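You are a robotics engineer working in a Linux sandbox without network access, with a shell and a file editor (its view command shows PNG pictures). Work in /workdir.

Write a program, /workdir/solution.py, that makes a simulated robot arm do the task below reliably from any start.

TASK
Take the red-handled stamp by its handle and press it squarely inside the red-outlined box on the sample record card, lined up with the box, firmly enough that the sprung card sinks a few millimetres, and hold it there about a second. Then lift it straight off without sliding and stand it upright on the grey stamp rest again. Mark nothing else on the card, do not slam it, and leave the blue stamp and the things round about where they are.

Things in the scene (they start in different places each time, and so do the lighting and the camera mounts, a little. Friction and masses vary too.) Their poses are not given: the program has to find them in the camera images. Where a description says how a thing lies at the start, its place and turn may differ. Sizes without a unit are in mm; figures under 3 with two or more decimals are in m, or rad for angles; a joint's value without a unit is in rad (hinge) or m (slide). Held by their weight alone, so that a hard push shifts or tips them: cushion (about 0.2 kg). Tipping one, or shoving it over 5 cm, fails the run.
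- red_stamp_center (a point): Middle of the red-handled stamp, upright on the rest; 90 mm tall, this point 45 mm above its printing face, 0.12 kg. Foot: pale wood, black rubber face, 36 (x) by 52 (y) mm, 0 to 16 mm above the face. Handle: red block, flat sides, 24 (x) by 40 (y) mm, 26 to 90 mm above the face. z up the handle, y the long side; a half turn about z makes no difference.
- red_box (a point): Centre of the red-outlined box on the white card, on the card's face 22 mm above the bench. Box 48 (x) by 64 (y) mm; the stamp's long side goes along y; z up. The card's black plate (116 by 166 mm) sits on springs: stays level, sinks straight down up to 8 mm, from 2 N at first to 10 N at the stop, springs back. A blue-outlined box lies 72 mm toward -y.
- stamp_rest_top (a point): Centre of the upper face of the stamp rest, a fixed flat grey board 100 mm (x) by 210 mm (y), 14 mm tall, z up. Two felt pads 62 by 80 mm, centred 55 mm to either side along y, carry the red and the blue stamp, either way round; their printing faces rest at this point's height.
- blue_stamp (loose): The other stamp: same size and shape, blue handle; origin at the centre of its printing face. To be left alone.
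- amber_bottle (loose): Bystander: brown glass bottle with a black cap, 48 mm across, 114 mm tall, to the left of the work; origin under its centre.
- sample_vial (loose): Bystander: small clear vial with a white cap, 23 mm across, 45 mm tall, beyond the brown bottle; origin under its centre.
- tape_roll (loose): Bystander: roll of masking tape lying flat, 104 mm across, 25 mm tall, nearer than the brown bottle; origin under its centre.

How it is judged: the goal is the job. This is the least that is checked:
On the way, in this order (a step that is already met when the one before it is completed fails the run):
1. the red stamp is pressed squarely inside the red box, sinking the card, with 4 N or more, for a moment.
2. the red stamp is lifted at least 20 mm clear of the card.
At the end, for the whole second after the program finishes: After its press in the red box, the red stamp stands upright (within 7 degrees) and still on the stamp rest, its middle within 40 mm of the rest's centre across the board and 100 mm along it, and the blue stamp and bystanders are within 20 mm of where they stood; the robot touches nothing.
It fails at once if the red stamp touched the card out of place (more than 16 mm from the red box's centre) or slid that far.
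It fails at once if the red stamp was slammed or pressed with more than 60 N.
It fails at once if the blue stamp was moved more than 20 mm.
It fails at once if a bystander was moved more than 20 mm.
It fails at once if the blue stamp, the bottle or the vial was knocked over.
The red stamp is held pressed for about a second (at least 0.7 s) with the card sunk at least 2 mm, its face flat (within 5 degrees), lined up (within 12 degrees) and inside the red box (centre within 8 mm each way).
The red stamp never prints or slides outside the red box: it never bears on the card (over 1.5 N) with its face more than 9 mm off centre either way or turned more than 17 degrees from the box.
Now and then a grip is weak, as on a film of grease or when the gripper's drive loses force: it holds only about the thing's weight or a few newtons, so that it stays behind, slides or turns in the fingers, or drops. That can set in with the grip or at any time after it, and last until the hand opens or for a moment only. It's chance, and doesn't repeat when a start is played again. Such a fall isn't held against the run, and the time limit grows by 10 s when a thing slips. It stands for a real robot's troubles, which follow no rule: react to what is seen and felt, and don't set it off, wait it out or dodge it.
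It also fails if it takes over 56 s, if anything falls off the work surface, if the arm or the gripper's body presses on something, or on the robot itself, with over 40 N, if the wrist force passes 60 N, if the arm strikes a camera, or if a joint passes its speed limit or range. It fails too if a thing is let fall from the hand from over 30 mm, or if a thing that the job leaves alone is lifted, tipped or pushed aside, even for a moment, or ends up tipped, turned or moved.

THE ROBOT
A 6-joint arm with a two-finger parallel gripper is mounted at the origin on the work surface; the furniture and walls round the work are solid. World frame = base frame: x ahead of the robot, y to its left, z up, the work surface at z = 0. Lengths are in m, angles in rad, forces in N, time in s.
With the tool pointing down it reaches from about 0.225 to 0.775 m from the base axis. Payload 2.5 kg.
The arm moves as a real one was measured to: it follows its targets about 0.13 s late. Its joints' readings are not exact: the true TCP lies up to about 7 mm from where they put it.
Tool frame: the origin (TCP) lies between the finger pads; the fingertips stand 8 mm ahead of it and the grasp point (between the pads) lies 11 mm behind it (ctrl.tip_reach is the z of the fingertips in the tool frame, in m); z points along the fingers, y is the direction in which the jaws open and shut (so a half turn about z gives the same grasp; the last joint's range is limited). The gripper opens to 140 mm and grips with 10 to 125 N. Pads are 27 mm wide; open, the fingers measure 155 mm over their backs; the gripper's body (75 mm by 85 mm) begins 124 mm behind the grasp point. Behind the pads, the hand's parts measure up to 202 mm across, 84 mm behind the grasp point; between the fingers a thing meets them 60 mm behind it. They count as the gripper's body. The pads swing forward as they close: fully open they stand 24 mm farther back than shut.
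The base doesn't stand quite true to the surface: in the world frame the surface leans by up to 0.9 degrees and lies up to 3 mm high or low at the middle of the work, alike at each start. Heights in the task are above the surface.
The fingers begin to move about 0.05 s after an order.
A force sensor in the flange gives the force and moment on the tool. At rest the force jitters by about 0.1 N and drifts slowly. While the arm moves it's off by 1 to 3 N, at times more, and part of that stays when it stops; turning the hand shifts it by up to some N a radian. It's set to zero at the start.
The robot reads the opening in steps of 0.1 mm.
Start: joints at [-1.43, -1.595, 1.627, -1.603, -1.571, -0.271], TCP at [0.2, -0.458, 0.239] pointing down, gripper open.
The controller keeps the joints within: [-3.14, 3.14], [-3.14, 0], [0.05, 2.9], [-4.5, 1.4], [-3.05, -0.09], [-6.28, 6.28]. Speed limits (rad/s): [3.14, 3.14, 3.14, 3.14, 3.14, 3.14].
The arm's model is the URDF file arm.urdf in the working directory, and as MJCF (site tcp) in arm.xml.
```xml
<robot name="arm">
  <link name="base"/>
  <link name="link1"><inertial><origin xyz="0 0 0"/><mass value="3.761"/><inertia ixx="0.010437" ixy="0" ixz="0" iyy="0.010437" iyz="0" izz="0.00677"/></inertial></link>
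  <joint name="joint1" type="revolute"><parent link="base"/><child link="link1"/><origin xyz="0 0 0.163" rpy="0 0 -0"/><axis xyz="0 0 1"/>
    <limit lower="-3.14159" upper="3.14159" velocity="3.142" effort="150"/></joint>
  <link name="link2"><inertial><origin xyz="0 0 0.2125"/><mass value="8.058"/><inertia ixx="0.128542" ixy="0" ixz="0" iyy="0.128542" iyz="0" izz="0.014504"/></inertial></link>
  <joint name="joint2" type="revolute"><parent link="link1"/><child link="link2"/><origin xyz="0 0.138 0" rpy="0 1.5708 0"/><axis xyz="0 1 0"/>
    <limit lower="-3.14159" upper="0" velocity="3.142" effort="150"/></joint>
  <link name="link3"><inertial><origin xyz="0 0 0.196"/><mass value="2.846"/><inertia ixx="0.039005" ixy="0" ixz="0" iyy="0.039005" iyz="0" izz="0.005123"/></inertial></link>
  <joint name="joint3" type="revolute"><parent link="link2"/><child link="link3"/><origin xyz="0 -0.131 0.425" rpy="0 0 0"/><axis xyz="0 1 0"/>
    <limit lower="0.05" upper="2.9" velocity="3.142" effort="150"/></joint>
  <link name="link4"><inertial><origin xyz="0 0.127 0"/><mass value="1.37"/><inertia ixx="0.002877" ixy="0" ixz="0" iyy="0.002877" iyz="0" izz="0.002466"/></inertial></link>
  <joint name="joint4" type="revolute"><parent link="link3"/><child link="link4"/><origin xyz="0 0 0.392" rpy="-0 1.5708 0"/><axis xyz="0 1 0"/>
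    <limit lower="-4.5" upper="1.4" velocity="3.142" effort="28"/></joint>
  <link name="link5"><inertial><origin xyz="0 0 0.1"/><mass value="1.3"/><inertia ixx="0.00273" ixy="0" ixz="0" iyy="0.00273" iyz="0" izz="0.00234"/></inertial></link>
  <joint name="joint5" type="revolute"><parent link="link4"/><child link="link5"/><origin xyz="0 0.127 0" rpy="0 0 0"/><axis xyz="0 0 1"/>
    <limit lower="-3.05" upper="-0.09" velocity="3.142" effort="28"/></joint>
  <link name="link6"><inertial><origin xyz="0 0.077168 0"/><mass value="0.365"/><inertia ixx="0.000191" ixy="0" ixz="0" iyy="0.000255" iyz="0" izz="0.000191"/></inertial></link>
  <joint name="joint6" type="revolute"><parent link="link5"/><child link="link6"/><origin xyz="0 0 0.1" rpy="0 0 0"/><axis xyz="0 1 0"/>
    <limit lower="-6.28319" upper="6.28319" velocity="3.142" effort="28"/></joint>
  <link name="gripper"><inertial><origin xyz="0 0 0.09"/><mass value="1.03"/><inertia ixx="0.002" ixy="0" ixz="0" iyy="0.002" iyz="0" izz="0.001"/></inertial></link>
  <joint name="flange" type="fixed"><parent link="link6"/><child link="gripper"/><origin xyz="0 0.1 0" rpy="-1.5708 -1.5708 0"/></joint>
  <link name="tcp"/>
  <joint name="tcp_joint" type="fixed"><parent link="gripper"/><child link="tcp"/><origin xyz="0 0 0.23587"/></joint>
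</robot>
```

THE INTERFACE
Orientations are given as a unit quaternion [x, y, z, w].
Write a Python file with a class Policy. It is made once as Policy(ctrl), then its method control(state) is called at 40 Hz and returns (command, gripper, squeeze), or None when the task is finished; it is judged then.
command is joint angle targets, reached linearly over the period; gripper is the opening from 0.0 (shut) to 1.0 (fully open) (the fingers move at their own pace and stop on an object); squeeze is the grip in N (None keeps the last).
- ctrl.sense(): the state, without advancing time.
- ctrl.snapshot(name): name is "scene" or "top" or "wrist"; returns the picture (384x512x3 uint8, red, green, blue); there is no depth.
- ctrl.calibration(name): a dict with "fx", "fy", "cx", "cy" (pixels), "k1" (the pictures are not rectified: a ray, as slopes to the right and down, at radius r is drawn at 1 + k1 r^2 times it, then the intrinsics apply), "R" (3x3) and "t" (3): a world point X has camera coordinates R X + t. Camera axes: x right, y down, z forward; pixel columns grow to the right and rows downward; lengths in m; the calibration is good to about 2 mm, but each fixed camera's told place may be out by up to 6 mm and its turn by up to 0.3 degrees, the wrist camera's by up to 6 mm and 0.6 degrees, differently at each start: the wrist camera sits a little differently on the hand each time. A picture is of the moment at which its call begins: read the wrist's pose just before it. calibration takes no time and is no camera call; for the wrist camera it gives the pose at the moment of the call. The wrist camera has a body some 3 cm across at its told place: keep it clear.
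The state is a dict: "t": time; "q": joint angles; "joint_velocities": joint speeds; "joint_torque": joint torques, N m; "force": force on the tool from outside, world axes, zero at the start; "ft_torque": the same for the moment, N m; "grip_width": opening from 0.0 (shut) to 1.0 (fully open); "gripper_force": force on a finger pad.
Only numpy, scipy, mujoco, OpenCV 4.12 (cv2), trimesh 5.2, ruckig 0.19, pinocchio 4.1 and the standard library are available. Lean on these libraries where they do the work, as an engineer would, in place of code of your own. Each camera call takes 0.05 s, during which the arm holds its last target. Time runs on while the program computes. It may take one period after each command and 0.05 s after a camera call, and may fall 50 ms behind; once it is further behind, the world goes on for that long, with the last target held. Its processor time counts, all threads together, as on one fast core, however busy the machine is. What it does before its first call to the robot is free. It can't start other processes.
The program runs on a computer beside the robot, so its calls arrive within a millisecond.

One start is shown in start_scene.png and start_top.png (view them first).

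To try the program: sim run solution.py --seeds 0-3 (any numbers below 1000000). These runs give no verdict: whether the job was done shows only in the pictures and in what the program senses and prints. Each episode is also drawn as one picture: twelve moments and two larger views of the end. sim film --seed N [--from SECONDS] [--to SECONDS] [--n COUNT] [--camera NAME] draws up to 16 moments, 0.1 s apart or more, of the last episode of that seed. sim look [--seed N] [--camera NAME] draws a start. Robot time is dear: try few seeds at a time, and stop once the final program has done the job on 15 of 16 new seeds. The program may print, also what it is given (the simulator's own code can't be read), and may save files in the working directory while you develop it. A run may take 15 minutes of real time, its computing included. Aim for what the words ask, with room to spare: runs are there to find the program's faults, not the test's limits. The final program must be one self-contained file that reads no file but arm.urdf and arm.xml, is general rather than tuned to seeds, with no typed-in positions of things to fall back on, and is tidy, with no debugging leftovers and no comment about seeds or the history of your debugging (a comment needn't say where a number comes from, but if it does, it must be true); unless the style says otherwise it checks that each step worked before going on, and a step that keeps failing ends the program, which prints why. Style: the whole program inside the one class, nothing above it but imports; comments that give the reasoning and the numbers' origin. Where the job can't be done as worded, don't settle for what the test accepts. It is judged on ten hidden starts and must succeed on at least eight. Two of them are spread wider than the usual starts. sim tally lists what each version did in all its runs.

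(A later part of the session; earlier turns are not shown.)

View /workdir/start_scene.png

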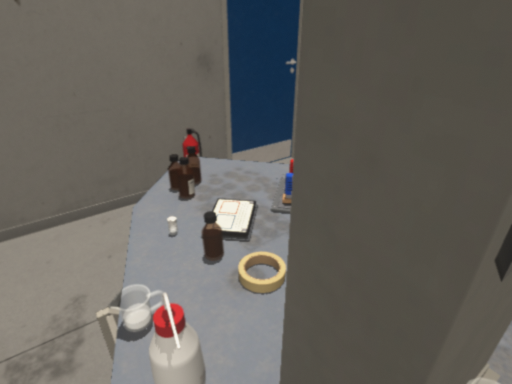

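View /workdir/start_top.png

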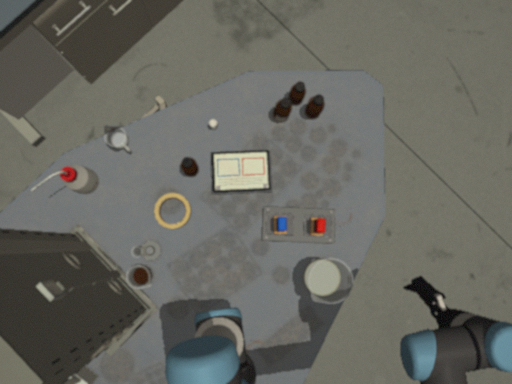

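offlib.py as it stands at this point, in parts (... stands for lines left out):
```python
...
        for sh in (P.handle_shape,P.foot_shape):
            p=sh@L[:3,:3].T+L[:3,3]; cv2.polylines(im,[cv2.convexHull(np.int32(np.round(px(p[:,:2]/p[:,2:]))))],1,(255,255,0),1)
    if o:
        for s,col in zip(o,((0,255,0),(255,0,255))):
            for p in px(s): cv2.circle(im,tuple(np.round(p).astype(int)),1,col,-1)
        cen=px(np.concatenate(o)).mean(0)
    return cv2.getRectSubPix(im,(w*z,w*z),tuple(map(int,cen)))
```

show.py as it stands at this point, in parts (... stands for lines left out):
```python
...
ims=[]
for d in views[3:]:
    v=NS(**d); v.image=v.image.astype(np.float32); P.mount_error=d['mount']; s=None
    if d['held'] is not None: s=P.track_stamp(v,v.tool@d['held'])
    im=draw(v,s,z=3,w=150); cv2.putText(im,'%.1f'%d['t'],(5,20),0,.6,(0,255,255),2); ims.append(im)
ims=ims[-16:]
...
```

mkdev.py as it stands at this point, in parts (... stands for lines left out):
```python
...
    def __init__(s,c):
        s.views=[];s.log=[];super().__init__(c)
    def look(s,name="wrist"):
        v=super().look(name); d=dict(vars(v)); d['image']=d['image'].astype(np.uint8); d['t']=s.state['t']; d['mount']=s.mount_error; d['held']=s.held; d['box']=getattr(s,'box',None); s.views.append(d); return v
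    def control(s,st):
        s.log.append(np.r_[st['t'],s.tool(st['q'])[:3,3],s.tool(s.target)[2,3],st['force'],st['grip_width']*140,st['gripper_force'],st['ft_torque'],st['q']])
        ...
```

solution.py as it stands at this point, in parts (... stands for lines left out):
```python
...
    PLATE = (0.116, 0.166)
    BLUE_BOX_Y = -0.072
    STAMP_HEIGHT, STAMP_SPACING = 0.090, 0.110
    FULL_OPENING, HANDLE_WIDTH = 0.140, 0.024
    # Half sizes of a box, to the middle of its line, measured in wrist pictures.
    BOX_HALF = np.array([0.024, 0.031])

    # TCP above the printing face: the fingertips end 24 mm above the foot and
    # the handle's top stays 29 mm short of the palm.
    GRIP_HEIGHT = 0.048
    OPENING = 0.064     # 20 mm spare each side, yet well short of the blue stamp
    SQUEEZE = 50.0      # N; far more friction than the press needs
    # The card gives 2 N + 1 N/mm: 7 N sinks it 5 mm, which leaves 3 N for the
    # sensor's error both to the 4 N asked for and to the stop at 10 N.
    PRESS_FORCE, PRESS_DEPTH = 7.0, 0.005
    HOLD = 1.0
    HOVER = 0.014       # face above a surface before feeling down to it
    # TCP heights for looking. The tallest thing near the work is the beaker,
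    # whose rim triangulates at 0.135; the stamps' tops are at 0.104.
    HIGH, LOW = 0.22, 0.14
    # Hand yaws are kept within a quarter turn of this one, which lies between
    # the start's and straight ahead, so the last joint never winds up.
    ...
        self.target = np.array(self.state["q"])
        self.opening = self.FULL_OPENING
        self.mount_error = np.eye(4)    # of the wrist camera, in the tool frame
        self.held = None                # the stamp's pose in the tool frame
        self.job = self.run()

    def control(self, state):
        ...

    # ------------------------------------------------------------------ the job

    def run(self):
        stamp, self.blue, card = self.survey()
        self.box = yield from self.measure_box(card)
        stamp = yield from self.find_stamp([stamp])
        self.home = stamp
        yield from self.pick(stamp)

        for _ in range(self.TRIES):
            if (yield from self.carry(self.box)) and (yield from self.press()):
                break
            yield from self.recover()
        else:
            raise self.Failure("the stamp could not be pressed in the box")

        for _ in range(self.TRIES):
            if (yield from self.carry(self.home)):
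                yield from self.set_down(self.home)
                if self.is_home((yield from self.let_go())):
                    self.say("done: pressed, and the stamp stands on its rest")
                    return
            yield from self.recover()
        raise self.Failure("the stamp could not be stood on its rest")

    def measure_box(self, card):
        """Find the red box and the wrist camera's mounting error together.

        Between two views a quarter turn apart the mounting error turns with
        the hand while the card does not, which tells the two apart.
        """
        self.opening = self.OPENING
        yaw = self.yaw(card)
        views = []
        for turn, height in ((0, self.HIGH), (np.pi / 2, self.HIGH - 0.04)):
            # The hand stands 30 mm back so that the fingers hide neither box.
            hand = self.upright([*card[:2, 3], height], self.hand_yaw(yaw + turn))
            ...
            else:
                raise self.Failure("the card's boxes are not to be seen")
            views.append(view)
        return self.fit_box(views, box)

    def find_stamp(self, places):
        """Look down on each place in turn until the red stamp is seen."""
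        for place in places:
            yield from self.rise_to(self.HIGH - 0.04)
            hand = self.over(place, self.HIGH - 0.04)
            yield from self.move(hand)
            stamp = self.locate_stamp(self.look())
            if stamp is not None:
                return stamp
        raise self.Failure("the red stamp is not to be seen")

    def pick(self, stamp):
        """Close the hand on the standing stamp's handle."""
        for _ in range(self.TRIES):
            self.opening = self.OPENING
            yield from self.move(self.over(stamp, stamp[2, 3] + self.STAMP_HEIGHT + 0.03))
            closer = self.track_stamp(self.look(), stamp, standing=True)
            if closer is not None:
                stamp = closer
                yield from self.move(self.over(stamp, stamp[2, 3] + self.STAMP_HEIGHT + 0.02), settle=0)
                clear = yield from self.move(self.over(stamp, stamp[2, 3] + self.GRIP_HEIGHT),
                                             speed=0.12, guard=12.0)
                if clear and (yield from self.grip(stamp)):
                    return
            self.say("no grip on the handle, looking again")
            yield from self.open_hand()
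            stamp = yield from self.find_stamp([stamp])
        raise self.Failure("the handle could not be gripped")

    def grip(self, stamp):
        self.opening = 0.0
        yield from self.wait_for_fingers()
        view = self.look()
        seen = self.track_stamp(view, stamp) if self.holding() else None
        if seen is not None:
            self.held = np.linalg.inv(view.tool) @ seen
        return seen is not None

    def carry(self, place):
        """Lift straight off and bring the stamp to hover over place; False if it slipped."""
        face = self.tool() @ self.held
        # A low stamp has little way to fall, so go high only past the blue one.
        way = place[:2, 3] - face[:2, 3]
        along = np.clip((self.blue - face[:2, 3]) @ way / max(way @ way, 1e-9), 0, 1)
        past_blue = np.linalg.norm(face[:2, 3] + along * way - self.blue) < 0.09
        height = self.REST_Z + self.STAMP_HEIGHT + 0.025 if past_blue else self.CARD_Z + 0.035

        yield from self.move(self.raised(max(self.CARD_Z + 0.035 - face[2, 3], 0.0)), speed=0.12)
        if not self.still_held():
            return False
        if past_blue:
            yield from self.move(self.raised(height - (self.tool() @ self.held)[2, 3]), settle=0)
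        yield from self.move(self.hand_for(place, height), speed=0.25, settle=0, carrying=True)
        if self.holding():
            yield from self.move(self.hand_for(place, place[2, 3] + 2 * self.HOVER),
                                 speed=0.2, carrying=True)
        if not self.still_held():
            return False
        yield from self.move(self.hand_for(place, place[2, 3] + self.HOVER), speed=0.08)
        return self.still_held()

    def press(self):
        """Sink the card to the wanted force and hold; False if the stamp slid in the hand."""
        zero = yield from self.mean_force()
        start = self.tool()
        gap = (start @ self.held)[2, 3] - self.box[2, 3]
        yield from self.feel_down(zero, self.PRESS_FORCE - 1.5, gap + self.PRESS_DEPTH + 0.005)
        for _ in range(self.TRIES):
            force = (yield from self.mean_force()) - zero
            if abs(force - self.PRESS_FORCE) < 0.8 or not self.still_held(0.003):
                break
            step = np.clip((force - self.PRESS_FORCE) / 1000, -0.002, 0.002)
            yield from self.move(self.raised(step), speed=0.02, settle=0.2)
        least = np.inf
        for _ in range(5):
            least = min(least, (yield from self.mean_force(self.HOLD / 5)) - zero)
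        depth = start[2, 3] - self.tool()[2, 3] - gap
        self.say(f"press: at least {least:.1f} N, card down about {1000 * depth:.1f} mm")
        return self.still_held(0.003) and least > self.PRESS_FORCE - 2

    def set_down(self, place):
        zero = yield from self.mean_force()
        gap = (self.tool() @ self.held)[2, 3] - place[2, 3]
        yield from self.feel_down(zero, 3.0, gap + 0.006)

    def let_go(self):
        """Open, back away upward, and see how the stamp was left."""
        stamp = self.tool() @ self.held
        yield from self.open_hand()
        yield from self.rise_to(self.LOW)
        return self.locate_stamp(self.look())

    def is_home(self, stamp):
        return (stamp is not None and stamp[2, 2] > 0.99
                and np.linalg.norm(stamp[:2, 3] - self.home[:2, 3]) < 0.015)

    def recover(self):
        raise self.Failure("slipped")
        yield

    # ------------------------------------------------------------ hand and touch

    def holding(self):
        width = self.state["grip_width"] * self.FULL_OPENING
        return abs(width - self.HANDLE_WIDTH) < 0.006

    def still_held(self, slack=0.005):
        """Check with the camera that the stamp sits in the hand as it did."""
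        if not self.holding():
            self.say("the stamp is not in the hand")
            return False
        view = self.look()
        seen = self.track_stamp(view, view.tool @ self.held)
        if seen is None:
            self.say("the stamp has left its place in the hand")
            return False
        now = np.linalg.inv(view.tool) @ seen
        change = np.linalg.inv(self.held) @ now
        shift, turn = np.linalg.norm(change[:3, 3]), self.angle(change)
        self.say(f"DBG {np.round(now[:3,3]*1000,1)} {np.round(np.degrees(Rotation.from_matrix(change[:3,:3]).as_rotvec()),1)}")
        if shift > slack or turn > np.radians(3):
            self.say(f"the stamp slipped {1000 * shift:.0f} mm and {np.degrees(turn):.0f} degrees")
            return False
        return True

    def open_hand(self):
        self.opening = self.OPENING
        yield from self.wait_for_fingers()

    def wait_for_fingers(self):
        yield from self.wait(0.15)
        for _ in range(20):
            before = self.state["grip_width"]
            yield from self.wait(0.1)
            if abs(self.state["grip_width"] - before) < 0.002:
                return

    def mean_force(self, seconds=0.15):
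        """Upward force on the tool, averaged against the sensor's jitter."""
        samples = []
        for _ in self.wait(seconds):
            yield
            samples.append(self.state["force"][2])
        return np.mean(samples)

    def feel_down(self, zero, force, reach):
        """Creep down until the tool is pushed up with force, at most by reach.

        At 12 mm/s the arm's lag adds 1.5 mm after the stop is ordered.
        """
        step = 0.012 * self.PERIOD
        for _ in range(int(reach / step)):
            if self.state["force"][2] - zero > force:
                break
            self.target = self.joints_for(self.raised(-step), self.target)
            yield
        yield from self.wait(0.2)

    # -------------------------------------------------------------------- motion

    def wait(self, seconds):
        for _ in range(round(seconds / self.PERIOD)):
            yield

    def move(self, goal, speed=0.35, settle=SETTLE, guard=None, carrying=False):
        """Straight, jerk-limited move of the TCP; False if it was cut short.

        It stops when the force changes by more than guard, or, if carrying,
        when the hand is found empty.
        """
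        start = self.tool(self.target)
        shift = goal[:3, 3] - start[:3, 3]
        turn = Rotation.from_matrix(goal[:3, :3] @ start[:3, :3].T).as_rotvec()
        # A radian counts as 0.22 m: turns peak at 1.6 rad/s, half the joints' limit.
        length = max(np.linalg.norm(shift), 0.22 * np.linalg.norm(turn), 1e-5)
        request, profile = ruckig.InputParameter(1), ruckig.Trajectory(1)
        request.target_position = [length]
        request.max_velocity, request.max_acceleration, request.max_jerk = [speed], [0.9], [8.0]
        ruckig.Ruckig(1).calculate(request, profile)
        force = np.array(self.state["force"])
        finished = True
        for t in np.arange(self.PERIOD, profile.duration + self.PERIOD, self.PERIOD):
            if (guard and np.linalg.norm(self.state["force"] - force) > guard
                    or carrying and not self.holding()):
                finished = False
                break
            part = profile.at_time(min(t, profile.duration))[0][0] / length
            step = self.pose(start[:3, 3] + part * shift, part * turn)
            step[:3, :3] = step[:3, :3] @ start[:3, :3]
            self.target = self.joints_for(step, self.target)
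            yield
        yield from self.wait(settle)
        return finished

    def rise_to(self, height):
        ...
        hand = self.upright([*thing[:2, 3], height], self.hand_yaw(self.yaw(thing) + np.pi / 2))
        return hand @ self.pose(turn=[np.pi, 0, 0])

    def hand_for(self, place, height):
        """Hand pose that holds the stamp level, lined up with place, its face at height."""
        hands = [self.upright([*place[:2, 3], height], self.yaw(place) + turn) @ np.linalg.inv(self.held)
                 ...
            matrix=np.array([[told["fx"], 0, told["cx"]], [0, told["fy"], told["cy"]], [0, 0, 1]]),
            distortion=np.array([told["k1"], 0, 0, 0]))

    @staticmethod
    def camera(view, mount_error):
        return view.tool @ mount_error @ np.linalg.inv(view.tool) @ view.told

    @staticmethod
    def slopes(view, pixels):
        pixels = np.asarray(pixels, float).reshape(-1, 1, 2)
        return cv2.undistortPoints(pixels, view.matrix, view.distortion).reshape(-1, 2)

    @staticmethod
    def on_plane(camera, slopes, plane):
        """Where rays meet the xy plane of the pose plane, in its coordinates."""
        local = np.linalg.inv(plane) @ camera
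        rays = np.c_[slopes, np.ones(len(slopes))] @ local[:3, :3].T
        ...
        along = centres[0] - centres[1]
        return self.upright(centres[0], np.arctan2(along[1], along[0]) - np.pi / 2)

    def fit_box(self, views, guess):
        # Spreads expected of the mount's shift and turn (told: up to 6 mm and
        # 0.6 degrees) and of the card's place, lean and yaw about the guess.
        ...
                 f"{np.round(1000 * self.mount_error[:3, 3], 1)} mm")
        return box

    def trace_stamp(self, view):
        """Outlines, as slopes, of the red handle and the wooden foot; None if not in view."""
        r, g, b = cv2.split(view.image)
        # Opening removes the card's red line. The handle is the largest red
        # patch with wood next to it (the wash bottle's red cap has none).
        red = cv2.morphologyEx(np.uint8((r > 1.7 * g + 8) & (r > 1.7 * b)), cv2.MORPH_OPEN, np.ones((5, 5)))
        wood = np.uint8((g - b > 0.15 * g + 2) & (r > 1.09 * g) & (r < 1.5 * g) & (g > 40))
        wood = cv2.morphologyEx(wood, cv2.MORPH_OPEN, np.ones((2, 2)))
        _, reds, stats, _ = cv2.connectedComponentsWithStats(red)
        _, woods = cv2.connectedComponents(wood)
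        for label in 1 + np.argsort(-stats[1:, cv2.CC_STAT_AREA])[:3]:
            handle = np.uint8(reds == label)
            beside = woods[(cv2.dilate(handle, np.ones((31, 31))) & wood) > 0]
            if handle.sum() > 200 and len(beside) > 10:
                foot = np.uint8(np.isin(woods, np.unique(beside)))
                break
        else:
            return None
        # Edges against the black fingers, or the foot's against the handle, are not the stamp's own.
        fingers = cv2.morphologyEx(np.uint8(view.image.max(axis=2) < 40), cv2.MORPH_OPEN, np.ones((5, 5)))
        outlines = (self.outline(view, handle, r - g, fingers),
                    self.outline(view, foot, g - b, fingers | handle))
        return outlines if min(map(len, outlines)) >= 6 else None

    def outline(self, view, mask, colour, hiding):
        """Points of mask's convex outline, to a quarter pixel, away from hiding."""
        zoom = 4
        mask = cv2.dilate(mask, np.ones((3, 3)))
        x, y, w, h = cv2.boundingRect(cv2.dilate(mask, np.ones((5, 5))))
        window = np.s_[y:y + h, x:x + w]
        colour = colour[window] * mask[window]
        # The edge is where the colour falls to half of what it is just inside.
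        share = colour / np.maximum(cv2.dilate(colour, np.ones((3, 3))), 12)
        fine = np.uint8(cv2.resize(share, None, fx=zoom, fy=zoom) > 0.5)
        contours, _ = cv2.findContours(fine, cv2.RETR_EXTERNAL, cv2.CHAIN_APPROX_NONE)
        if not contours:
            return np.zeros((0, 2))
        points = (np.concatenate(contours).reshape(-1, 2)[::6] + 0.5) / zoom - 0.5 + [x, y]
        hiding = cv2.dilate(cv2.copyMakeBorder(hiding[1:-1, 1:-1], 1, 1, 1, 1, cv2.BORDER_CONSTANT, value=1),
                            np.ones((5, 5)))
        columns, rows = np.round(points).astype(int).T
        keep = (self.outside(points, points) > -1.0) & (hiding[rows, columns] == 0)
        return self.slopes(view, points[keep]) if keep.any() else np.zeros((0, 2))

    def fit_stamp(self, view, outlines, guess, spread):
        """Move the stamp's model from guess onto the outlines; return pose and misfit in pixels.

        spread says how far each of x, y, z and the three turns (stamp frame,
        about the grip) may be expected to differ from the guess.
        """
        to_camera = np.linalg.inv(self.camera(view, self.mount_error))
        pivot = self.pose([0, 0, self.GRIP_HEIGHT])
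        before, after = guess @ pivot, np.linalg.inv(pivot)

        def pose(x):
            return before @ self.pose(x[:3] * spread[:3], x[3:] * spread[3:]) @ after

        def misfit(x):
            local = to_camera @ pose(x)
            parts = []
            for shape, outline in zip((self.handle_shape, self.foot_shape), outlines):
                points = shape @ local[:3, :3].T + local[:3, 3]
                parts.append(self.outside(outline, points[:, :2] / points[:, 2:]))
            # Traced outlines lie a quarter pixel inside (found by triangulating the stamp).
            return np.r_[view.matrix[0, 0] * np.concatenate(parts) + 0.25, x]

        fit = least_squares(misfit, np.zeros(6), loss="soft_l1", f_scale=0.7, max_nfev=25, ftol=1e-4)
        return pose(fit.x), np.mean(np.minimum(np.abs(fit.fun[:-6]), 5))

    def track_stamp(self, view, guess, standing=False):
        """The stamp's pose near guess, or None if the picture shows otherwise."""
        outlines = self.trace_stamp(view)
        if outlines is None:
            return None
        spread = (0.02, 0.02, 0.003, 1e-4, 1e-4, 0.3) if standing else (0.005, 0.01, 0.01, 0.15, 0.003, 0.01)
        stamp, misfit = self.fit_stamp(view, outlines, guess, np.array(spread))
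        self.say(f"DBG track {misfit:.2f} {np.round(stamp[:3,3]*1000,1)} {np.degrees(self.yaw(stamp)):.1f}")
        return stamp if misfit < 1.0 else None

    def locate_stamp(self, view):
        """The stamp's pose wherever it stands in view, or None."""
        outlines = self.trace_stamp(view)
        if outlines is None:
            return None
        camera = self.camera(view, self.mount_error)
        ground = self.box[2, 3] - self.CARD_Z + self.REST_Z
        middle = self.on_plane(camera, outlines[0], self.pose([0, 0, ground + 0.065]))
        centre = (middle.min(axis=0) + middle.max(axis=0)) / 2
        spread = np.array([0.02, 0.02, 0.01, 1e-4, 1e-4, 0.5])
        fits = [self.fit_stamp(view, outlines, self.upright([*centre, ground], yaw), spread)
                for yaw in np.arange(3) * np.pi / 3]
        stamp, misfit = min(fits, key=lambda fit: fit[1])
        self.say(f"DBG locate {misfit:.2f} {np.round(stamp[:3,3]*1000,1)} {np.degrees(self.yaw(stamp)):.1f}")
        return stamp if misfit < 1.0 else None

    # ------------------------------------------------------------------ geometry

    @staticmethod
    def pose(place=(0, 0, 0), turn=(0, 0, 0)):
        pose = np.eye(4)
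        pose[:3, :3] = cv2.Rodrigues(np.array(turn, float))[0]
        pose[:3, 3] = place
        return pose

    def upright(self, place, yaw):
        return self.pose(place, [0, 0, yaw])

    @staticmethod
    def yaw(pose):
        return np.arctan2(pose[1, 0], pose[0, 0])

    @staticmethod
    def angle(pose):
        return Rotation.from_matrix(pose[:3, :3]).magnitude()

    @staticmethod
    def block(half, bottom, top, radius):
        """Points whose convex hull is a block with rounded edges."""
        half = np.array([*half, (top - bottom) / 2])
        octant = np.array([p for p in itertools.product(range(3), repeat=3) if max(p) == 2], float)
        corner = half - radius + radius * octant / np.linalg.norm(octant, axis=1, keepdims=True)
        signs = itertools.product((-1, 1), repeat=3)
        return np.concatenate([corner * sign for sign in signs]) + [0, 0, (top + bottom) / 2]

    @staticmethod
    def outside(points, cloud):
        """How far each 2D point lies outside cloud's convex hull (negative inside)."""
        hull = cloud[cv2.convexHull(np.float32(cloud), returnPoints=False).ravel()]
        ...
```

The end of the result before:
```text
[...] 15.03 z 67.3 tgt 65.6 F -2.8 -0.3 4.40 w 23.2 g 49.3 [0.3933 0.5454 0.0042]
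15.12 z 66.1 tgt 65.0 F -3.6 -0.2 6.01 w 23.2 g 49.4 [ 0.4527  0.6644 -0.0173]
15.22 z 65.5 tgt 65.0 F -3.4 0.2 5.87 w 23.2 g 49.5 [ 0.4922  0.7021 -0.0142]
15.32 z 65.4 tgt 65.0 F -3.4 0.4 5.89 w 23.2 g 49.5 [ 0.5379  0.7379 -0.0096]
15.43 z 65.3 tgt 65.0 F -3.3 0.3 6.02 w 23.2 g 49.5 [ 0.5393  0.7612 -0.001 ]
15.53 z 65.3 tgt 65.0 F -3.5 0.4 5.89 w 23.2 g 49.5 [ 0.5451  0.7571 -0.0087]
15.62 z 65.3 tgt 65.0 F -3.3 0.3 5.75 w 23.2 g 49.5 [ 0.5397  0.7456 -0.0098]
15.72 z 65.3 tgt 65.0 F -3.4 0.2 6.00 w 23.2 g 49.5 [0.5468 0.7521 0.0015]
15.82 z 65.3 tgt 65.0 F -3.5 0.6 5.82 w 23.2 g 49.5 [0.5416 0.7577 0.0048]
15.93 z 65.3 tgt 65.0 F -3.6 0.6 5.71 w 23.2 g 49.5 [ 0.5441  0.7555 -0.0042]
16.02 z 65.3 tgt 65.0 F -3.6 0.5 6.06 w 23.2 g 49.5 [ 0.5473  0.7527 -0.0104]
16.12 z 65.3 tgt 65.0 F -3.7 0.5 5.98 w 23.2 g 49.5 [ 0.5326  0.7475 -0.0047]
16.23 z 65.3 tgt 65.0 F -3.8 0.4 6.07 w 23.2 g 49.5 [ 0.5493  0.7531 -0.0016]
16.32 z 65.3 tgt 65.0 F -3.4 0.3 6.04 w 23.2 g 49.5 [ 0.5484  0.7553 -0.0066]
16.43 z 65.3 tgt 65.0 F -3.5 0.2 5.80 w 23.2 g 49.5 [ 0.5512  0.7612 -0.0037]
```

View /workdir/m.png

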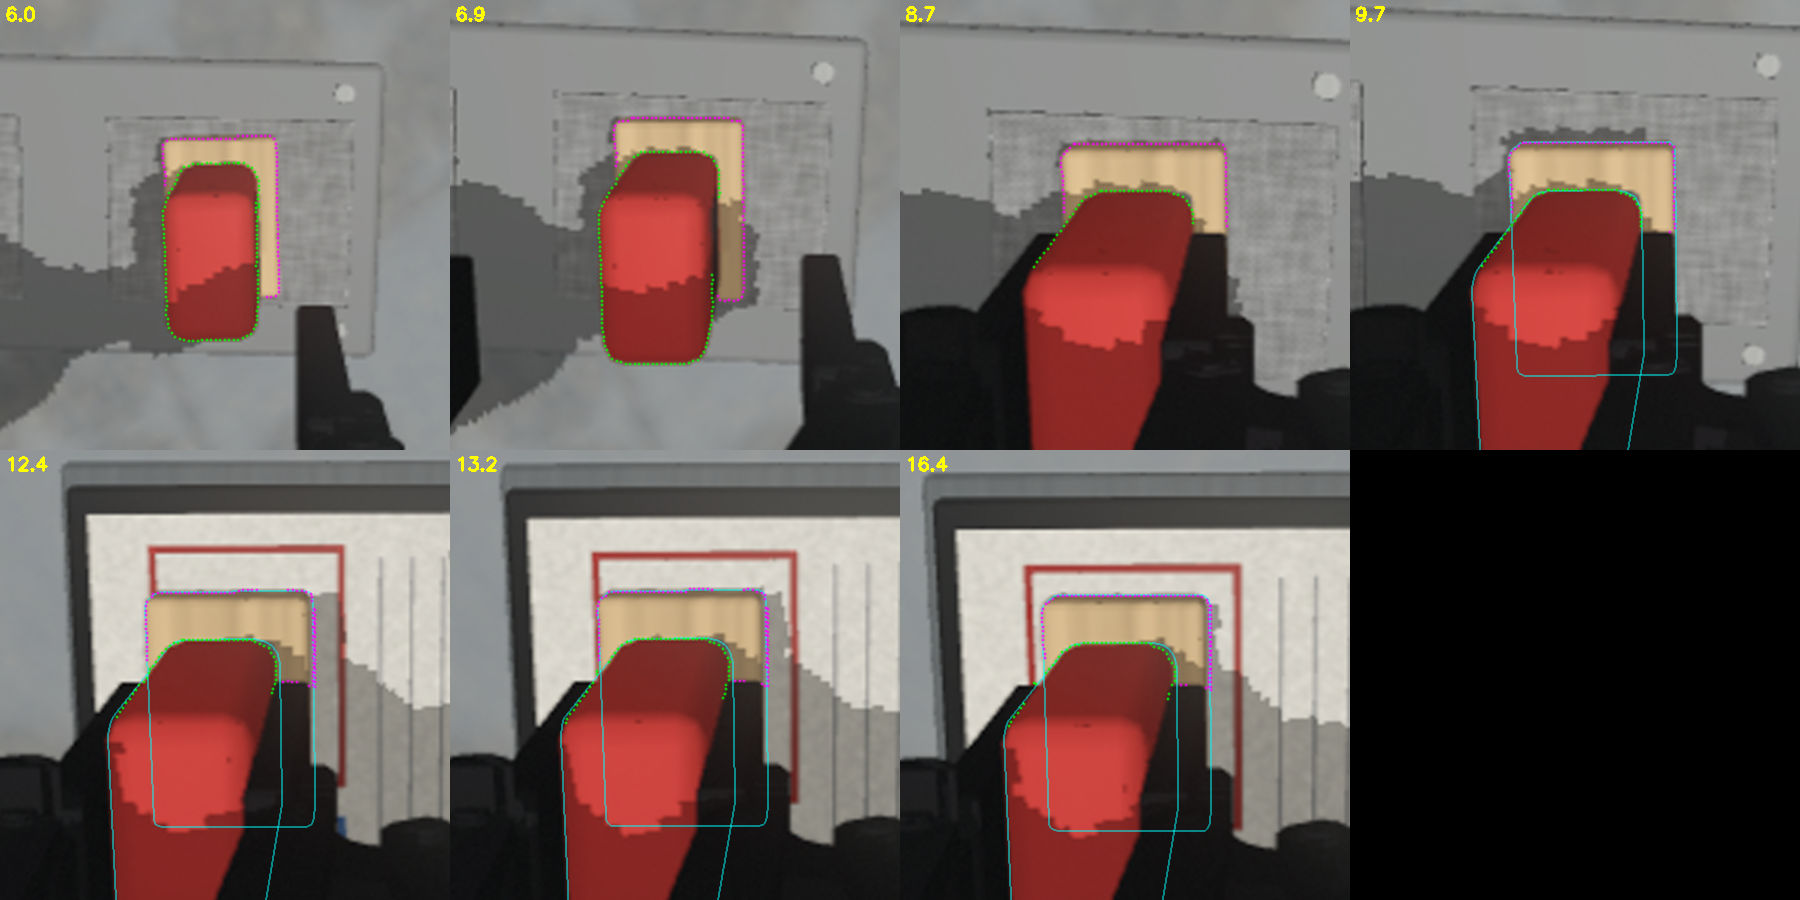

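```bash
cd /workdir; python3 - <<'E'
import re
s=open('solution.py').read()
def between(a,b,new):
    global s
    i=s.index(a); j=s.index(b,i); s=s[:i]+new+s[j:]
def rep(a,b):
    global s
    assert s.count(a)==1,a; s=s.replace(a,b)

between("    def run(self):","    def measure_box",'''    def run(self):
        stamp, self.blue, card = self.survey()
        self.box = yield from self.measure_box(card)
        yield from self.pick((yield from self.find_stamp([stamp])))
        self.home = self.tool() @ self.held

        for _ in range(self.TRIES):
            if (yield from self.carry(self.box)) and (yield from self.press()):
                break
            yield from self.regrip((yield from self.let_go()))
        else:
            raise self.Failure("the stamp could not be pressed in the box")

        for _ in range(self.TRIES):
            if (yield from self.carry(self.home)):
                yield from self.set_down(self.home)
            stamp = yield from self.let_go()
            if not self.is_standing(stamp):
                stamp = yield from self.stand_up(stamp)
            # The felt pad leaves a stamp some 15 mm of play.
            if self.distance(stamp, self.home) < 0.015:
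                self.say("done: pressed, and the stamp stands on its rest")
                return
            yield from self.pick(stamp)
        raise self.Failure("the stamp could not be stood on its rest")

''')
between("    def find_stamp","    # ------------------------------------------------------------ hand",'''    def find_stamp(self, places):
        """Look down on each place in turn until the red stamp is seen."""
        for place in places:
            yield from self.rise_to(self.LOOK)
            yield from self.move(self.over(place, self.LOOK))
            stamp = self.locate_stamp(self.look())
            if stamp is not None:
                return stamp
        raise self.Failure("the red stamp is not to be seen")

    def pick(self, stamp):
        """Close the hand on the standing stamp's handle."""
        for _ in range(self.TRIES):
            above = stamp[2, 3] + self.STAMP_HEIGHT + 0.025
            yield from self.move(self.over(stamp, above))
            closer = self.locate_stamp(self.look(), stamp)
            if closer is not None:
                stamp = closer
                yield from self.move(self.over(stamp, above), settle=0)
                grip = self.over(stamp, stamp[2, 3] + self.GRIP_HEIGHT)
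                if ((yield from self.move(grip, speed=0.12, guard=10.0))
                        and (yield from self.grip(stamp, self.HANDLE[0]))):
                    return
            self.say("no grip on the handle, looking again")
            stamp = yield from self.stand_up((yield from self.let_go()))
        raise self.Failure("the handle could not be gripped")

    def grip(self, stamp, width):
        """Shut the hand and note how the stamp sits in it; False if it is not there."""
        self.opening, self.width = 0.0, width
        yield from self.wait_for_fingers()
        self.held = np.linalg.inv(self.tool()) @ stamp
        seen = self.see_in_hand() if self.holding() else None
        if seen is not None:
            self.held = seen
        return seen is not None

    def carry(self, place):
        """Lift the stamp straight off and bring it to hover over place.

        False if the grip let us down; the stamp is then either out of the hand
        or resting on something, so the hand may be opened.
        """
        if self.slipped():
            return False
        origin = self.tool() @ self.held
        low = self.box[2, 3] + self.CARRY
        yield from self.move(self.raised(low - origin[2, 3]), speed=0.12)
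        if self.slipped():
            # Better to put it back and grip anew than to cross the card with it.
            if (yield from self.hover(origin)):
                yield from self.set_down(origin)
            return False

        # A low stamp has little way to fall, so go high only to pass the blue one
        # (0.09: both feet's half diagonals of 32 mm, and 26 mm to spare).
        way, to_blue = place[:2, 3] - origin[:2, 3], self.blue - origin[:2, 3]
        along = np.clip(to_blue @ way / max(way @ way, 1e-9), 0, 1)
        height = low
        if np.linalg.norm(to_blue - along * way) < 0.09:
            height = self.home[2, 3] + self.STAMP_HEIGHT + 0.025
            yield from self.move(self.raised(height - low), speed=0.2, settle=0, carrying=True)
        yield from self.move(self.hand_for(place, height), speed=0.25, settle=0, carrying=True)
        yield from self.move(self.hand_for(place, low), speed=0.2, carrying=True)
        self.slipped()
        return (yield from self.hover(place))

    def hover(self, place):
        """Hold the face just above place, aiming anew if the stamp shifts; False if it is lost."""
        for _ in range(self.TRIES):
            goal = self.hand_for(place, place[2, 3] + self.HOVER)
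            yield from self.move(goal, speed=0.08, guard=6.0, carrying=True)
            if not self.slipped():
                break
        return self.holding()

    def press(self):
        """Sink the card to the wanted force and hold; False if the grip gave way first."""
        zero = yield from self.mean_force()
        gap = (self.tool() @ self.held)[2, 3] - self.box[2, 3]
        # The arm's lag carries it 1.5 mm, so 1.5 N, past the order to stop. With
        # no such force by the card's stop (8 mm, plus 3 for error) the stamp is sliding.
        yield from self.feel_down(zero, self.PRESS_FORCE - 1.5, gap + 0.011, speed=0.012)
        yield from self.wait(0.2)
        for _ in range(self.TRIES):
            force = (yield from self.mean_force()) - zero
            if abs(force - self.PRESS_FORCE) < 1.0:
                break
            if self.slipped():
                return False
            step = np.clip((force - self.PRESS_FORCE) / self.CARD_STIFFNESS, -0.002, 0.002)
            yield from self.move(self.raised(step), speed=0.02, settle=0.2)
        least = np.inf
        for _ in range(5):
            least = min(least, (yield from self.mean_force(self.HOLD / 5)) - zero)
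        seen = self.see_in_hand()
        if seen is None:
            return False
        face = np.linalg.inv(self.box) @ self.tool() @ seen
        x, y, z = 1000 * face[:3, 3]
        tilt = np.degrees(np.arccos(face[2, 2]))
        self.say(f"pressed with {least:.1f} N or more, card down {-z:.1f} mm, "
                 f"off centre by {x:.1f} and {y:.1f} mm, tilted {tilt:.1f} degrees")
        # The foot has 6 mm of room each way in the box.
        return least > self.PRESS_FORCE - 2 and max(abs(x), abs(y)) < 5 and tilt < 4

    def set_down(self, place):
        """Lower the hovering stamp until it rests on place."""
        gap = (self.tool() @ self.held)[2, 3] - place[2, 3]
        yield from self.move(self.raised(min(0.004 - gap, 0)), speed=0.04, guard=4.0)
        yield from self.touch_down(0.012)

    def let_go(self):
        """Open, back away, and return the stamp's pose as it was left."""
        self.opening = self.OPENING
        yield from self.wait_for_fingers()
        # Back out along the fingers, until their tips are 20 mm past the handle's top.
        yield from self.move(self.tool(self.target) @ self.pose([0, 0, -0.075]), speed=0.2)
        stamp = self.locate_stamp(self.look())
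        if stamp is not None:
            return stamp
        here = self.tool()
        # Two views a quarter turn apart, as the fingers hide part of each.
        places = [self.upright(here[:3, 3], self.yaw(here) + turn) for turn in (np.pi / 2, 0)]
        return (yield from self.find_stamp(places + [self.box, self.home]))

    def regrip(self, stamp):
        yield from self.pick((yield from self.stand_up(stamp)))

    def stand_up(self, stamp):
        """If the stamp has toppled, stand it on its rest. Return its standing pose.

        The hand takes the handle leaning 45 degrees one way and sets the stamp
        down leaning 45 degrees the other way, so it never comes near the bench.
        """
        for _ in range(self.TRIES):
            if self.is_standing(stamp):
                return stamp
            self.say("the stamp has toppled, standing it up")
            grip, width = self.slanted_grip(stamp)
            yield from self.rise_to(self.LOW)
            yield from self.move(self.pose([0, 0, self.LOW - grip[2, 3]]) @ grip)
            closer = self.locate_stamp(self.look(), stamp)
            if closer is not None:
                stamp = closer
                grip, width = self.slanted_grip(stamp)
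            yield from self.move(self.pose([0, 0, 0.06]) @ grip, settle=0)
            yield from self.move(self.pose([0, 0, 0.012]) @ grip, speed=0.08, guard=6.0)
            # The pads' corners come within a few mm of the bench, so feel for it.
            if (yield from self.touch_down(0.012)):
                yield from self.move(self.raised(0.004))
            if (yield from self.grip(stamp, width)):
                # High enough for the foot to swing down clear of the blue stamp.
                height = self.home[2, 3] + self.STAMP_HEIGHT + 0.025
                yield from self.rise_to(height + self.SLANTED_GRIP_HEIGHT)
                place = self.slanted_place(height)
                yield from self.move(self.hand_for(place, height, turns=[0]), carrying=True)
                self.slipped()
                yield from self.move(self.hand_for(place, place[2, 3] + self.HOVER, turns=[0]),
                                     speed=0.15, guard=8.0, carrying=True)
                if self.holding():
                    yield from self.set_down(place)
            stamp = yield from self.let_go()
        raise self.Failure("the toppled stamp could not be stood up")

    def slanted_grip(self, stamp):
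        """Hand pose and jaw width for a lying stamp; the camera is on the upper side."""
        across = np.argmin(np.abs(stamp[2, :2]))        # the handle's level axis
        jaws, axis = stamp[:3, across], stamp[:3, 2]
        jaws = jaws * np.sign(np.cross(axis, jaws)[2])
        up = np.cross(axis, jaws)
        fingers = -(axis + up) / np.sqrt(2)
        # The TCP stays 5 mm above the handle's axis, the pads' corners reaching 15 mm lower.
        grip = self.pose(stamp[:3, 3] + self.SLANTED_GRIP_HEIGHT * axis + 0.005 * up)
        grip[:3, :3] = np.c_[np.cross(jaws, fingers), jaws, fingers]
        if grip[2, 0] < 0:
            grip[:3, :2] *= -1
        return grip, self.HANDLE[across]

    def slanted_place(self, height):
        """Home, turned so that the leaning hand lies across the rest, clear of the blue stamp."""
        along = self.blue - self.home[:2, 3]
        places = [self.upright(self.home[:3, 3], self.yaw(self.home) + k * np.pi / 2) for k in range(4)]
        options = []
        for place in places:
            hand = self.hand_for(place, height, turns=[0])
            wrist = hand[:2, 3] - 0.336 * hand[:2, 2]   # 0.336: TCP to joint 5 in the URDF
            if abs(hand[:2, 2] @ along) < 0.5 * np.linalg.norm(along):
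                # 0.55 is about the middle of the wrist's reach.
                options.append((abs(np.linalg.norm(wrist) - 0.55), place))
        return min(options, key=lambda option: option[0])[1]

''')
between("    def holding(self):","    def wait_for_fingers",'''    def holding(self):
        return abs(self.state["grip_width"] * self.FULL_OPENING - self.width) < 0.006

    def slipped(self):
        """Whether the stamp has moved in the hand or left it; self.held follows it."""
        if not self.holding():
            self.say("the stamp is not in the hand")
            return True
        seen = self.see_in_hand()
        if seen is None:
            self.say("the stamp is not to be made out in the hand")
            return True
        change = np.linalg.inv(self.held) @ seen
        shift = np.linalg.norm(change[:3, 3])
        turn = np.degrees(Rotation.from_matrix(change[:3, :3]).magnitude())
        self.say(f"DBG {np.round(change[:3,3]*1000,1)} {np.round(np.degrees(Rotation.from_matrix(change[:3,:3]).as_rotvec()),1)}")
        # About three times the scatter of the measurement.
        if shift < 0.003 and turn < 2.5:
            return False
        self.say(f"the stamp slipped {1000 * shift:.0f} mm and {turn:.0f} degrees")
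        self.held = seen
        return True

''')
between("    def feel_down","    # -------------------------------------------------------------------- motion",'''    def feel_down(self, zero, force, reach, speed):
        """Creep down by at most reach; True once the tool is pushed up with force."""
        step = speed * self.PERIOD
        for _ in range(int(reach / step)):
            if self.state["force"][2] - zero > force:
                return True
            self.target = self.joints_for(self.raised(-step), self.target)
            yield
        return False

    def touch_down(self, reach):
        """Creep down onto something hard; True if it was felt.

        The arm gives only about 1 mm to 20 N, so go slowly, and on contact take
        back the way by which the target leads the arm.
        """
        zero = yield from self.mean_force()
        touched = yield from self.feel_down(zero, 2.5, reach, speed=0.006)
        if touched:
            lead = self.tool()[2, 3] - self.tool(self.target)[2, 3]
            self.target = self.joints_for(self.raised(lead), self.target)
        yield from self.wait(0.15)
        return touched

''')
between("    def hand_for","    def tool(",'''    def hand_for(self, place, height, turns=(0, np.pi)):
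        """Hand pose that holds the stamp level, lined up with place, its face at height."""
        hands = [self.upright([*place[:2, 3], height], self.yaw(place) + turn) @ np.linalg.inv(self.held)
                 for turn in turns]
        return max(hands, key=lambda hand: np.cos(self.yaw(hand) - self.MID_YAW))

''')
between("    def trace_stamp","    # ------------------------------------------------------------------ geometry",'''    def trace_stamp(self, view):
        """Outlines of the red handle and the wooden foot; None if they are not in view."""
        r, g, b = cv2.split(view.image * self.white_balance)
        # Ratios hold in shadow too. Red over green is about 2.7 on the handle and
        # 1.15 on the wood; the wood has a fifth less blue than green.
        # The opening removes the card's red line.
        red = cv2.morphologyEx(np.uint8((r > 1.7 * g + 8) & (r > 1.6 * b)), cv2.MORPH_OPEN, np.ones((5, 5)))
        wood = np.uint8((b < 0.9 * g - 1) & (r > 1.06 * g) & (r < 1.5 * g) & (g > 30))
        wood = cv2.morphologyEx(wood, cv2.MORPH_OPEN, np.ones((3, 3)))
        _, reds, stats, _ = cv2.connectedComponentsWithStats(red)
        _, woods = cv2.connectedComponents(wood)
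        # The handle is the largest red patch with wood beside it (the wash bottle's cap has none).
        for label in 1 + np.argsort(-stats[1:, cv2.CC_STAT_AREA])[:3]:
            handle = np.uint8(reds == label)
            beside = woods[(cv2.dilate(handle, np.ones((41, 41))) & wood) > 0]
            if handle.sum() > 200 and len(beside) > 10:
                foot = np.uint8(np.isin(woods, np.unique(beside)))
                break
        else:
            return None
        fingers = cv2.morphologyEx(np.uint8(view.image.max(axis=2) < 40), cv2.MORPH_OPEN, np.ones((5, 5)))
        fingers[[0, -1]] = fingers[:, [0, -1]] = 1
        outlines = (self.outline(view, handle, r - g, fingers),
                    self.outline(view, foot, g - b, fingers | handle))
        return outlines if all(outlines) else None

    def outline(self, view, mask, colour, hiding):
        """Slopes of mask's convex outline, to a quarter pixel, and which of them touch hiding."""
        zoom, near, wide = 4, np.ones((3, 3)), np.ones((5, 5))
        x, y, w, h = cv2.boundingRect(cv2.dilate(mask, np.ones((9, 9))))
        mask, colour, hiding = (image[y:y + h, x:x + w] for image in (mask, colour, hiding))
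        # The edge is where the colour is halfway between that of its two sides.
        least, most = cv2.erode(colour, wide), cv2.dilate(colour, wide)
        share = (colour - least) / (most - least + 1e-3)
        share = np.maximum(share * cv2.dilate(mask, near), cv2.erode(mask, near))
        fine = np.uint8(cv2.resize(share, None, fx=zoom, fy=zoom) > 0.5)
        contours, _ = cv2.findContours(fine, cv2.RETR_EXTERNAL, cv2.CHAIN_APPROX_NONE)
        if sum(map(len, contours)) < 60:
            return None
        points = (np.concatenate(contours).reshape(-1, 2)[::6] + 0.5) / zoom - 0.5
        points = points[self.outside(points, points) > -1.2]
        columns, rows = np.round(points).astype(int).T
        return self.slopes(view, points + [x, y]), cv2.dilate(hiding, np.ones((7, 7)))[rows, columns] > 0

    def fit_stamp(self, view, outlines, guess, spread):
        """Move the stamp's model from guess onto the outlines; return pose and misfit in pixels.

        spread says how far each of x, y, z and the three turns (stamp frame,
        about the grip) may be expected to differ from the guess.
        """
        to_camera = np.linalg.inv(self.camera(view, self.mount_error))
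        pivot = self.pose([0, 0, self.GRIP_HEIGHT])
        before, after = guess @ pivot, np.linalg.inv(pivot)

        def pose(x):
            x = x * spread
            return before @ self.pose(x[:3], x[3:]) @ after

        def misfit(x):
            local = to_camera @ pose(x)
            parts = []
            for shape, (slopes, doubtful) in zip((self.handle_shape, self.foot_shape), outlines):
                points = shape @ local[:3, :3].T + local[:3, 3]
                # Traced outlines lie a little inside (found by triangulating the stamp).
                pixels = view.matrix[0, 0] * self.outside(slopes, points[:, :2] / points[:, 2:]) + 0.25
                # Where something may cover the edge, lying well inside counts for little.
                parts.append(np.where(doubtful & (pixels < 0), 0.7 * np.tanh(pixels / 0.7), pixels))
            return np.r_[np.concatenate(parts), x]

        fit = least_squares(misfit, np.zeros(6), loss="soft_l1", f_scale=0.7, max_nfev=25, ftol=1e-4)
        return pose(fit.x), np.mean(np.abs(fit.fun[:-6]))

    def best_fit(self, view, outlines, guesses):
        """Best fit from (guess, spread) pairs, stopping early at a close one; None if all are poor."""
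        stamp, least = None, 1.2
        for guess, spread in guesses:
            pose, misfit = self.fit_stamp(view, outlines, guess, np.array(spread))
            self.say(f"DBG fit {misfit:.2f} {np.round(pose[:3,3]*1000,1)} {np.degrees(self.yaw(pose)):.1f} {pose[2,2]:.2f}")
            if misfit < least:
                stamp, least = pose, misfit
            if least < 0.5:     # right fits leave 0.2 to 0.4 pixels
                break
        return stamp

    def see_in_hand(self):
        """The held stamp's pose in the tool frame, or None."""
        view = self.look()
        outlines = self.trace_stamp(view)
        if outlines is None:
            return None
        # Between flat pads it can slide two ways and turn about the jaws' axis.
        if self.width == self.HANDLE[0]:
            spread = (0.003, 0.01, 0.015, 0.2, 0.002, 0.01)
        else:
            spread = (0.01, 0.003, 0.015, 0.002, 0.2, 0.01)
        slips = [self.pose([0, 0, slide], [0, turn, 0])
                 for slide, turn in ((0, 0), (0.025, 0), (0, 0.4), (0, -0.4))]
        stamp = self.best_fit(view, outlines, [(view.tool @ slip @ self.held, spread) for slip in slips])
        return None if stamp is None else np.linalg.inv(view.tool) @ stamp

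    def locate_stamp(self, view, guess=None):
        """The free stamp's pose, near guess or else anywhere in view; None if not seen."""
        outlines = self.trace_stamp(view)
        if outlines is None:
            return None
        standing, lying = (0.02, 0.02, 0.01, 1e-4, 1e-4, 0.5), (0.02, 0.02, 0.02, 0.3, 0.3, 0.1)
        if guess is not None:
            return self.best_fit(view, outlines, [(guess, standing if self.is_standing(guess) else lying)])

        camera = self.camera(view, self.mount_error)
        rest = self.box[2, 3] - self.CARD_Z + self.REST_Z

        def middle(outline, height):
            points = self.on_plane(camera, outline[0], self.pose([0, 0, height]))
            return np.r_[(points.min(axis=0) + points.max(axis=0)) / 2, height]

        # Standing, at three yaws; or lying from foot to handle, on either kind of side.
        face = [*middle(outlines[0], rest + 0.065)[:2], rest]
        guesses = [(self.upright(face, yaw), standing) for yaw in np.arange(3) * np.pi / 3]
        handle, foot = (middle(outline, rest + 0.01) for outline in outlines)
        heading = self.upright(foot, np.arctan2(*(handle - foot)[1::-1]))
        guesses += [(heading @ self.pose([-0.01, 0, 0], [0, np.pi / 2, 0]) @ self.upright([0, 0, 0], roll), lying)
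                    for roll in (0, np.pi / 2)]
        return self.best_fit(view, outlines, guesses)

''')
between("    @staticmethod\n    def angle(","    @staticmethod\n    def block",'''    @staticmethod
    def distance(one, other):
        return np.linalg.norm(one[:2, 3] - other[:2, 3])

    @staticmethod
    def is_standing(stamp):
        return stamp[2, 2] > 0.95

''')
rep("    FULL_OPENING, HANDLE_WIDTH = 0.140, 0.024\n","    HANDLE = (0.024, 0.040)\n    FULL_OPENING = 0.140\n    CARD_STIFFNESS = 1000.0     # N/m\n")
rep("    GRIP_HEIGHT = 0.048\n","    GRIP_HEIGHT = 0.048\n    SLANTED_GRIP_HEIGHT = 0.060     # about the middle of the handle, for a lying stamp\n")
rep("PRESS_FORCE, PRESS_DEPTH = 7.0, 0.005","PRESS_FORCE = 7.0")
rep("    HOVER = 0.014       # face above a surface before feeling down to it\n","""    HOVER = 0.010       # face above a surface before feeling down to it
    # Face above the card when travelling. The pads cover the handle's top 50 mm,
    # so a sliding stamp cannot be dragged over the card.
    CARRY = 0.050
""")
rep("HIGH, LOW = 0.22, 0.14","HIGH, LOOK, LOW = 0.22, 0.18, 0.15")
rep("(np.pi / 2, self.HIGH - 0.04)","(np.pi / 2, self.LOOK)")
rep("        self.held = None                # the stamp's pose in the tool frame\n","""        self.white_balance = np.ones(3, np.float32)
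        self.blue = self.box = self.home = None
        self.held = None                # the stamp's pose in the tool frame
        self.width = self.HANDLE[0]     # of the handle, between the jaws
""")
rep("""        return self.fit_box(views, box)
""","""        self.white_balance = self.paper_balance(view, box)
        return self.fit_box(views, box)
""")
rep("    def fit_box(",'''    def paper_balance(self, view, box):
        """Colour gains that make the paper inside the box neutral, whatever the light's tint."""
        local = np.linalg.inv(view.told) @ box[:, 3]
        pixel, _ = cv2.projectPoints(local[:3], np.zeros(3), np.zeros(3), view.matrix, view.distortion)
        paper = cv2.getRectSubPix(view.image, (25, 25), pixel.ravel()).mean(axis=(0, 1))
        return paper.mean() / paper

    def fit_box(''')
open('solution.py','w').write(s)

s=open('offlib.py').read()
s=s.replace("for s,col in zip(o,((0,255,0),(255,0,255))):\n            for p in px(s): cv2.circle(im,tuple(np.round(p).astype(int)),1,col,-1)","for (s,h),col in zip(o,((0,255,0),(255,0,255))):\n            for p,hh in zip(px(s),h): cv2.circle(im,tuple(np.round(p).astype(int)),1,(0,255,255) if hh else col,-1)").replace("np.concatenate(o)","np.concatenate([a for a,b in o])")
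open('offlib.py','w').write(s)
s=open('show.py').read()
s=s.replace("    if d['held'] is not None: s=P.track_stamp(v,v.tool@d['held'])","""    P.look=lambda:v; P.box=d['box']; P.white_balance=d.get('wb',np.float32([.975,.99,1.04])); P.width=d.get('width',.024)
    if d['held'] is not None and d.get('opening',0)==0:
        P.held=d['held']; s=P.see_in_hand()
        if s is not None: print(d['t'],s[:3,3]*1000); s=v.tool@s
    else: s=P.locate_stamp(v)""").replace("w=150","w=150")
open('show.py','w').write(s)
s=open('mkdev.py').read()
s=s.replace("d['held']=s.held;","d['held']=s.held; d['wb']=s.white_balance; d['width']=s.width; d['opening']=s.opening;")
open('mkdev.py','w').write(s)
E
python3 show.py
```

View /workdir/m.png

```text
  0.0 s  DBG fit 0.27 [450.2 -33.2  13.7] -76.6 1.00
  0.0 s  DBG fit 0.28 [450.1 -33.1  13.6] -76.5 1.00
  0.0 s  DBG fit 2.00 [467.6 -42.4  62.5] -3.6 1.00
  0.0 s  DBG fit 2.09 [463.4 -26.7  60.3] 28.8 1.00
  0.0 s  DBG fit 0.29 [450.6 -33.1  15.1] 103.5 1.00
  0.0 s  DBG fit 0.27 [450.4 -33.2  55.8] 103.6 1.00
9.675 [-0.052   0.0688 46.6129]
  0.0 s  DBG fit 0.38 [ 460.1 -337.8   52.2] -8.6 1.00
12.4 [-0.0606 -0.0688 47.3913]
  0.0 s  DBG fit 0.38 [ 460.2 -337.9   38.3] -8.5 1.00
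13.15 [-0.0322 -0.136  47.2323]
  0.0 s  DBG fit 0.41 [ 460.1 -337.8   18.3] -8.7 1.00
16.425 [-0.3493  0.0227 46.9814]
```

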